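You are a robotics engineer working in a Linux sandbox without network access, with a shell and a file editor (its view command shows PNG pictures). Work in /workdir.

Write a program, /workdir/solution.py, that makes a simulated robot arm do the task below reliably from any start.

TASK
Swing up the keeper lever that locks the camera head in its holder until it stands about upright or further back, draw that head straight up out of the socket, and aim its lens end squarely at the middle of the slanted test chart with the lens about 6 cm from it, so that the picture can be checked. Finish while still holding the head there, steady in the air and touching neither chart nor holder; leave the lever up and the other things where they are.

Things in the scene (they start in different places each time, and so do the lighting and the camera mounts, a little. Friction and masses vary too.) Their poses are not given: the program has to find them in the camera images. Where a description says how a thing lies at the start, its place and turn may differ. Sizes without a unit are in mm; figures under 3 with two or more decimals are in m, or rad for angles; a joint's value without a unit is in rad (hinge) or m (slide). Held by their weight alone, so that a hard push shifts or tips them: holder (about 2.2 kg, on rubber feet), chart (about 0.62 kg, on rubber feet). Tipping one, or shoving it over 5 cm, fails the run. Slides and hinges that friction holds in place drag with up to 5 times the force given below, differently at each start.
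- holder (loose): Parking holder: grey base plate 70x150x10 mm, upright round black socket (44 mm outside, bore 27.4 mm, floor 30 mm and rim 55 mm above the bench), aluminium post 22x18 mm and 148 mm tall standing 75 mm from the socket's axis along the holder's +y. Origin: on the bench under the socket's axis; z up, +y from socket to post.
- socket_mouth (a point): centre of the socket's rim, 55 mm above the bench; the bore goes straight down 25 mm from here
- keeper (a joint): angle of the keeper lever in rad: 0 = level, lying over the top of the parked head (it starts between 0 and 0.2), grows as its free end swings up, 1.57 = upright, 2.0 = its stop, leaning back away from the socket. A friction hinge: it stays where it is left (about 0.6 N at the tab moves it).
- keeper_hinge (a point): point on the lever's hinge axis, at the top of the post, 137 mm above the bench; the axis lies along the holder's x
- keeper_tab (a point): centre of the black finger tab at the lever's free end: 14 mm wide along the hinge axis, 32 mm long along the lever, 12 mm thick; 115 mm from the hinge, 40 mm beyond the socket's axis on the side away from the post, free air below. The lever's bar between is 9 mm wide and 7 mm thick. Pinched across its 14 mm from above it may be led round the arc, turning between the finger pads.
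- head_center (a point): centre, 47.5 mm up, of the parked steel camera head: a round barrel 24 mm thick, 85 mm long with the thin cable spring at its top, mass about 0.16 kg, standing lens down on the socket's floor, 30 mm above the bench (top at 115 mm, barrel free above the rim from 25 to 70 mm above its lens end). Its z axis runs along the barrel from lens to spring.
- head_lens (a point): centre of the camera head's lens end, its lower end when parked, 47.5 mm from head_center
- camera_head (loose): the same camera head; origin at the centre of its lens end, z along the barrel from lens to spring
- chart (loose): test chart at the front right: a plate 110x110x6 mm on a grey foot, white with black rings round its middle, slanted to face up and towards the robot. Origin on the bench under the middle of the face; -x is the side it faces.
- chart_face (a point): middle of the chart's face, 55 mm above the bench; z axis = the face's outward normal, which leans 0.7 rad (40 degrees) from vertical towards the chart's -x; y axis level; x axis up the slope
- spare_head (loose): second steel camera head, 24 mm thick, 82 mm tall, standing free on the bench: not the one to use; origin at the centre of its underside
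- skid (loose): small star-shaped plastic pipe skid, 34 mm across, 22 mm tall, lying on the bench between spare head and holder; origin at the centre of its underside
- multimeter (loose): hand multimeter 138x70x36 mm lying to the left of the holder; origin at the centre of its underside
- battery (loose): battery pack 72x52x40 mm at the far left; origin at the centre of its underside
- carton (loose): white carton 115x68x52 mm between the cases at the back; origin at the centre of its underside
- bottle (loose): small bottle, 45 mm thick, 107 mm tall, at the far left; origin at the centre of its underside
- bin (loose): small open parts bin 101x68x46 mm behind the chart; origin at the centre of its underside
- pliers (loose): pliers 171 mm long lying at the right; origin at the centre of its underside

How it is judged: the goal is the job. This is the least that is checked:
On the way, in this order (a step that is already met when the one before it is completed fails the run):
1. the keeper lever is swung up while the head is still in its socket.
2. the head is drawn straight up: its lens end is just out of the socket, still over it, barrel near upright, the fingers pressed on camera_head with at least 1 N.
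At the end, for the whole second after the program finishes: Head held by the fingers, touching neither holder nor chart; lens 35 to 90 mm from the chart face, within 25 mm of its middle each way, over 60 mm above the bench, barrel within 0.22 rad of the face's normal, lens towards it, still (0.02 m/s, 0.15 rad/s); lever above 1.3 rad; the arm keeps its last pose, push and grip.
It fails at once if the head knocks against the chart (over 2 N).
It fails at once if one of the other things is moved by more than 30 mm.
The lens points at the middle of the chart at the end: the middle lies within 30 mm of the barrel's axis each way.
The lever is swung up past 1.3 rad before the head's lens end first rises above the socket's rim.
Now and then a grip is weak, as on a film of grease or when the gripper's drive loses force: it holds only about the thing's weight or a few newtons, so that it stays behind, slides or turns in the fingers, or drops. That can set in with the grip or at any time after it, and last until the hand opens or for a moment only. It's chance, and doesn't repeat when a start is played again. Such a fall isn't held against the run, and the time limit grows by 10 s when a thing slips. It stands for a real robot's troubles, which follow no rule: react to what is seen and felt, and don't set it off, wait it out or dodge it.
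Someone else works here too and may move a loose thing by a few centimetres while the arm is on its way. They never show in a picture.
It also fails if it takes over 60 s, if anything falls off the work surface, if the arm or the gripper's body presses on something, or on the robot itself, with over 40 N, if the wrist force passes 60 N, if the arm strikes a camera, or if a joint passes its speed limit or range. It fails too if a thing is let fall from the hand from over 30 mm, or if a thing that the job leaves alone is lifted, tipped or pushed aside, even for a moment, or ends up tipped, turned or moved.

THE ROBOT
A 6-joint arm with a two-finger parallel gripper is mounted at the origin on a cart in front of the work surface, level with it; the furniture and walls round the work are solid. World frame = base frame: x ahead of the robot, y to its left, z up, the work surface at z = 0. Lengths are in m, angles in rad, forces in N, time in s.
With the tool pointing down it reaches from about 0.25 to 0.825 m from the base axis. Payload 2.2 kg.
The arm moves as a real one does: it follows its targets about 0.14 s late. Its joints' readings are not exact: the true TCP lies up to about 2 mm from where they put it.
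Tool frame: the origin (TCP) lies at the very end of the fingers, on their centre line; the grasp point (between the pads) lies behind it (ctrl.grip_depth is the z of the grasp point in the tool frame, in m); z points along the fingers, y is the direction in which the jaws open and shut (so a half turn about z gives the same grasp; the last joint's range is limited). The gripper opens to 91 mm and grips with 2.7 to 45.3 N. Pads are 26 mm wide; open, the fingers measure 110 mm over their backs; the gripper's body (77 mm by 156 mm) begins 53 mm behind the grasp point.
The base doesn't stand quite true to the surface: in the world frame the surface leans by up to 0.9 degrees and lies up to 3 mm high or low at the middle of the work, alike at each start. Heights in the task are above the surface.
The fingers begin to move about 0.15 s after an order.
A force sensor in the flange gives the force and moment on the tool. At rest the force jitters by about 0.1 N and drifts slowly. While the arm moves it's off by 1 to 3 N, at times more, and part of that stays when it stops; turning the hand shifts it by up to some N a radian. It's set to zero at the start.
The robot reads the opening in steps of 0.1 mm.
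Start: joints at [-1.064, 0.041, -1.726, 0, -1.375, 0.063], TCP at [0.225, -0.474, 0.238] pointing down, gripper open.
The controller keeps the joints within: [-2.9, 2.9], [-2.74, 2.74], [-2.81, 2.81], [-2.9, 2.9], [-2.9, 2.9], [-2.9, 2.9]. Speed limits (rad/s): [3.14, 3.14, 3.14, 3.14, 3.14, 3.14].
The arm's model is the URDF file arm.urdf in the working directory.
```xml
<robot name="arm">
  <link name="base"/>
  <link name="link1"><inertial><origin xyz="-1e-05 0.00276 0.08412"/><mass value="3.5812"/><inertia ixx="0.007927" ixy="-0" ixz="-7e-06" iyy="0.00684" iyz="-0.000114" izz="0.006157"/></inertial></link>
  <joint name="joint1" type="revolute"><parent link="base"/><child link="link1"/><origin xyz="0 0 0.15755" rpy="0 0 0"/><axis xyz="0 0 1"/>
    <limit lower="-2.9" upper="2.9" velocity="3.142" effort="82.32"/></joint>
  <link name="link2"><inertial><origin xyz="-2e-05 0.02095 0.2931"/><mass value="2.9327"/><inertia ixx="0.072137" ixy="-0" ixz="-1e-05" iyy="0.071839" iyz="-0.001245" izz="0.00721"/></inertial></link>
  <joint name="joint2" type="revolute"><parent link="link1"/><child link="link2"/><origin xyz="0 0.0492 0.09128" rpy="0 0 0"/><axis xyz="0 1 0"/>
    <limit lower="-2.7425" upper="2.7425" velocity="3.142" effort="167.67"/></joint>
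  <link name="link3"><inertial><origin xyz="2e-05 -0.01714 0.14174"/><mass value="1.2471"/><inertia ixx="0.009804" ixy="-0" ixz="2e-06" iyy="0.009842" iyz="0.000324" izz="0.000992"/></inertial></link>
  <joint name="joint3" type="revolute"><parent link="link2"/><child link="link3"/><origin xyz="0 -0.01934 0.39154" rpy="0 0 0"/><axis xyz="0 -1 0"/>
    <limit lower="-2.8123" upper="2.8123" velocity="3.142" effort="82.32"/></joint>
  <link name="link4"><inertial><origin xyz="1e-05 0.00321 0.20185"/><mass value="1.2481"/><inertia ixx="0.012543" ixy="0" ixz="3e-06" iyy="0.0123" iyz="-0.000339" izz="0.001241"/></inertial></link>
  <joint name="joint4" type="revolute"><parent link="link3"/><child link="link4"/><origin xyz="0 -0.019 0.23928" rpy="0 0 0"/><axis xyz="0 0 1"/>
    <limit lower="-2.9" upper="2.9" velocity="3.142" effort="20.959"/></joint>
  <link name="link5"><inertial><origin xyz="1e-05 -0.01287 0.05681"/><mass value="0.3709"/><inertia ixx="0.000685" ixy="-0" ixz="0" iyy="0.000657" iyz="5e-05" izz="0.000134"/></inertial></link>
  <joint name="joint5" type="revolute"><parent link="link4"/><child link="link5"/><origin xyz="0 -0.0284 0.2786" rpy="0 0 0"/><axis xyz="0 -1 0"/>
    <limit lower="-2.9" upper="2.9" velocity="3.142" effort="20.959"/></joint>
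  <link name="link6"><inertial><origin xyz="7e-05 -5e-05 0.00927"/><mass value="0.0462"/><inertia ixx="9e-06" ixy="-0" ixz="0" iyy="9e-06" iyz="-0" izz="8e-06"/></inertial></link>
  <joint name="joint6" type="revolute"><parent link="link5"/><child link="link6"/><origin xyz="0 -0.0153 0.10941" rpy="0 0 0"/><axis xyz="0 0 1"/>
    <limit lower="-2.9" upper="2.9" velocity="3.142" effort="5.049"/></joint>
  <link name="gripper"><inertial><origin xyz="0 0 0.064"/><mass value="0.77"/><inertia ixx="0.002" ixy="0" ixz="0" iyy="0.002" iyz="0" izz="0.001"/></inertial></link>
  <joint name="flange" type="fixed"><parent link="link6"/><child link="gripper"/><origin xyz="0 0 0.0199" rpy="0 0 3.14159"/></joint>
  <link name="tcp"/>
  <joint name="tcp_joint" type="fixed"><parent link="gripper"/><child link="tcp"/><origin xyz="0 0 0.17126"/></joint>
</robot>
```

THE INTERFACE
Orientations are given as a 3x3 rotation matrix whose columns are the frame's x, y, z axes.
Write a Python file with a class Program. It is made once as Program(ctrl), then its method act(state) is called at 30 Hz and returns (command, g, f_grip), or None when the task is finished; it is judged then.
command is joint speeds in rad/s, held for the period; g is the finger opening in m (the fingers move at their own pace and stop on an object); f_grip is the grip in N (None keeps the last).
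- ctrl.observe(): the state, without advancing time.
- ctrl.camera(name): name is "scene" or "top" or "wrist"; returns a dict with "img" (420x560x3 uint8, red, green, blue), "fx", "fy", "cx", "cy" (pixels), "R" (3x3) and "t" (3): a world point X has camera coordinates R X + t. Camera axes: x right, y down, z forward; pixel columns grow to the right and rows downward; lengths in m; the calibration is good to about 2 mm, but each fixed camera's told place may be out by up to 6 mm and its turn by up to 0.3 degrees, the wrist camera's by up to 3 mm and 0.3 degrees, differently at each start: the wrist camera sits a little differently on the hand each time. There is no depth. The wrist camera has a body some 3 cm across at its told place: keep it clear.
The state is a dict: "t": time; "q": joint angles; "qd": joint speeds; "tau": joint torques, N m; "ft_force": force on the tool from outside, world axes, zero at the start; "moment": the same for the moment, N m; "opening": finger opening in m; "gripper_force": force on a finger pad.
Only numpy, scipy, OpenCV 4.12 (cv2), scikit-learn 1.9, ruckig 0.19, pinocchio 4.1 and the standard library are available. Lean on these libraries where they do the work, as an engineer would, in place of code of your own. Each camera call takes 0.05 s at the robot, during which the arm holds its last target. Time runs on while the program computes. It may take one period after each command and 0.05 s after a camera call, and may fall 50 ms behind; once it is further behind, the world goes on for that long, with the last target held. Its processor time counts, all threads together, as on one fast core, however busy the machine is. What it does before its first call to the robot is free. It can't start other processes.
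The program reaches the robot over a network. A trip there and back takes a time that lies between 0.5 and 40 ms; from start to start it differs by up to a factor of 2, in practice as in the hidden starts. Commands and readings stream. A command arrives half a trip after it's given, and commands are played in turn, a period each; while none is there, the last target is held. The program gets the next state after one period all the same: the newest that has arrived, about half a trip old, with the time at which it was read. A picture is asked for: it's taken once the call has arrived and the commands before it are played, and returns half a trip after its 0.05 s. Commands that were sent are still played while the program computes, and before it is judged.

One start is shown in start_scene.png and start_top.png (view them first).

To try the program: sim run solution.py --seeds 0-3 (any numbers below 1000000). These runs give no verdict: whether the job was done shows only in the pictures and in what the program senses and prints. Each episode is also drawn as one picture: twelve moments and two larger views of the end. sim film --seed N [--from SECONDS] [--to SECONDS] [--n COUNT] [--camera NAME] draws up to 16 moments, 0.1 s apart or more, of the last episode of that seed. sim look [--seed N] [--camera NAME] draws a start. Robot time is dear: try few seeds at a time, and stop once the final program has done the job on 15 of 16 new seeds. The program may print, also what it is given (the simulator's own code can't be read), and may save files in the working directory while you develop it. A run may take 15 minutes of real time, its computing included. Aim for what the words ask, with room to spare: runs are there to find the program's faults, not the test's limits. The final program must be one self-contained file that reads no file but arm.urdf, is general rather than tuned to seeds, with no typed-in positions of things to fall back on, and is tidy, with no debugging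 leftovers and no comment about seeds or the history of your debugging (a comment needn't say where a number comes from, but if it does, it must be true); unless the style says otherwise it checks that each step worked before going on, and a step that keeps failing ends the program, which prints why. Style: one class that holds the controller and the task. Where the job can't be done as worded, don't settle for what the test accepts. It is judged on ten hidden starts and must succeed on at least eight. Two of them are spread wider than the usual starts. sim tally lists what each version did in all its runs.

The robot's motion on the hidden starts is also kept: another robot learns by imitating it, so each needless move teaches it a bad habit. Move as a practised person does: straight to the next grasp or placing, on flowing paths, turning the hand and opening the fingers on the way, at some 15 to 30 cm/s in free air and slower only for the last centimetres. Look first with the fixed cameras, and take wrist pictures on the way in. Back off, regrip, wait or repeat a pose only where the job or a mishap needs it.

View /workdir/start_scene.png

View /workdir/start_top.png

```bash
cd /workdir; ls -la; sim --help; sim run --help; sim look --help; sim film --help; nproc; python3 -V
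```

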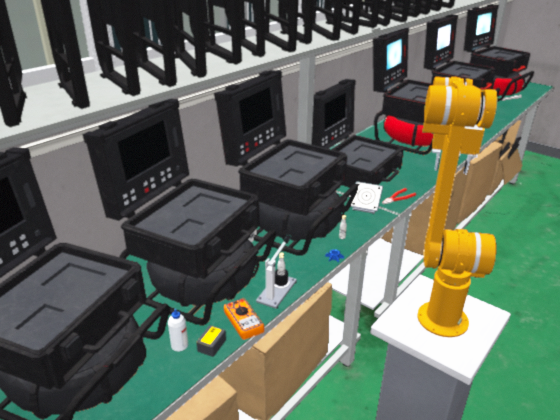

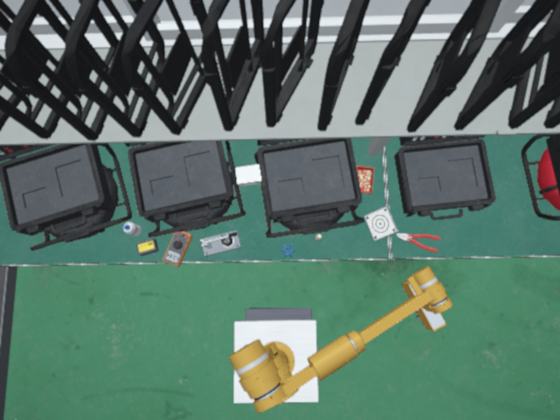

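```text
total 668
drwxr-xr-x  3 agent agent   4096 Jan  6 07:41 .
drwxr-xr-x 23 root  root    4096 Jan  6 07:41 ..
-rw-r--r--  1 agent agent   3023 Jan  1  1970 arm.urdf
drwxr-xr-x  2 agent agent   4096 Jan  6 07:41 pics
-rw-r--r--  1 agent agent 371299 Jan  1  1970 start_scene.png
-rw-r--r--  1 agent agent 294505 Jan  1  1970 start_top.png
usage: sim [-h] {run,look,film,tally} ...

positional arguments:
  {run,look,film,tally}

options:
  -h, --help            show this help message and exit
usage: sim run [-h] [--seeds SEEDS] [--film] program

positional arguments:
  program

options:
  -h, --help     show this help message and exit
  --seeds SEEDS
  --film
usage: sim look [-h] [--seed SEED] [--camera CAMERA]

options:
  -h, --help       show this help message and exit
  --seed SEED
  --camera CAMERA
usage: sim film [-h] [--seed SEED] [--from START] [--to STOP] [--n N]
                [--camera CAMERA]

options:
  -h, --help       show this help message and exit
  --seed SEED
  --from START
  --to STOP
  --n N
  --camera CAMERA
4
Python 3.13.15
```

```bash
cd /workdir; cat arm.urdf | head -5; mkdir -p dev; cat > dev/probe.py <<'E'
import numpy as np, pickle, time, os
class Program:
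    def __init__(s, ctrl):
        s.c=ctrl
        print([a for a in dir(ctrl) if not a.startswith('_')], ctrl.grip_depth)
    def act(s, st):
        d={n:s.c.camera(n) for n in ('scene','top','wrist')}
        d['st']=st
        i=0
        while os.path.exists(f'/workdir/dev/p{i}.pkl'): i+=1
        pickle.dump(d,open(f'/workdir/dev/p{i}.pkl','wb'))
        print(i)
        if i==0:
            print(st)
            for n in ('scene','top','wrist'): print(n,{k:v for k,v in d[n].items() if k!='img'}, -d[n]['R'].T@d[n]['t'])
        return None
E
sim run dev/probe.py --seeds 0-1; sim look --seed 2; sim look --seed 2 --camera wrist; ls pics dev
```

```text
<robot name="arm">
  <link name="base"/>
  <link name="link1"><inertial><origin xyz="-1e-05 0.00276 0.08412"/><mass value="3.5812"/><inertia ixx="0.007927" ixy="-0" ixz="-7e-06" iyy="0.00684" iyz="-0.000114" izz="0.006157"/></inertial></link>
  <joint name="joint1" type="revolute"><parent link="base"/><child link="link1"/><origin xyz="0 0 0.15755" rpy="0 0 0"/><axis xyz="0 0 1"/>
    <limit lower="-2.9" upper="2.9" velocity="3.142" effort="82.32"/></joint>
seed 0: ran (1.46 s)
  peaks (forces smoothed over 0.04 s; joint_speed as a share of its limit): {'wrist_N': 0.02, 'joint_speed': 0.0}
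  printed:
    ['PlanningError', 'camera', 'grip_depth', 'observe'] -0.0115
    0
    {'t': 0.0, 'q': array([-1.06441461e+00,  4.16251532e-02, -1.72705135e+00,  1.27938164e-04,
           -1.37459364e+00,  6.25906560e-02]), 'qd': array([ 0.00127562, -0.00081807, -0.00226372, -0.00136683, -0.00335987,
           -0.00026461]), 'tau': array([ 1.50722327e-01, -1.97703901e+01,  1.27670279e+01, -4.50869401e-01,
           -2.28274756e-02,  5.89501257e-03]), 'ft_force': array([0., 0., 0.]), 'moment': array([-4.07764706e-05, -5.73737968e-04,  3.47060064e-04]), 'gripper_force': 0.0, 'opening': 0.091264}
    scene {'fx': 505.65955464623636, 'fy': 505.65955464623636, 'cx': 291.9644516363153, 'cy': 215.14274342903826, 'R': array([[-0.81144878, -0.58428506, -0.01272168],
           [-0.29092039,  0.4227149 , -0.85829915],
           [ 0.50686902, -0.69276481, -0.51299193]]), 't': array([0.4218752 , 0.28295676, 1.49192254])} [-0.3315613   1.16043677  1.01357273]
    top {'fx': 446.48642256804726, 'fy': 446.48642256804726, 'cx': 279.59922996992833, 'cy': 203.30292958877925, 'R': array([[ 0.00262593, -0.99997741,  0.00618728],
           [-0.9848067 , -0.00366032, -0.17361557],
           [ 0.1736343 , -0.00563737, -0.98479406]]), 't': array([-0.02948836,  0.60739693,  1.71819074])} [ 0.29990916 -0.01757835  1.79770007]
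    wrist {'fx': 366.3006899144633, 'fy': 366.3006899144633, 'cx': 279.6725201546596, 'cy': 205.53243097520462, 'R': array([[-9.03730104e-01, -4.28102625e-01, -2.02478198e-04],
           [-4.06809196e-01,  8.58631904e-01,  3.11861398e-01],
           [-1.33334829e-01,  2.81920903e-01, -9.50127585e-01]]), 't': array([0.01395155, 0.45845707, 0.55909386])} [ 0.27365967 -0.54529342  0.38823826]
seed 1: ran (1.46 s)
  peaks (forces smoothed over 0.04 s; joint_speed as a share of its limit): {'wrist_N': 0.02, 'joint_speed': 0.0}
  printed:
    ['PlanningError', 'camera', 'grip_depth', 'observe'] -0.0115
    1
2 run
picture: /workdir/pics/look_1.png
picture: /workdir/pics/look_2.png
dev:
p0.pkl
p1.pkl
probe.py

pics:
look_1.png
look_2.png
```

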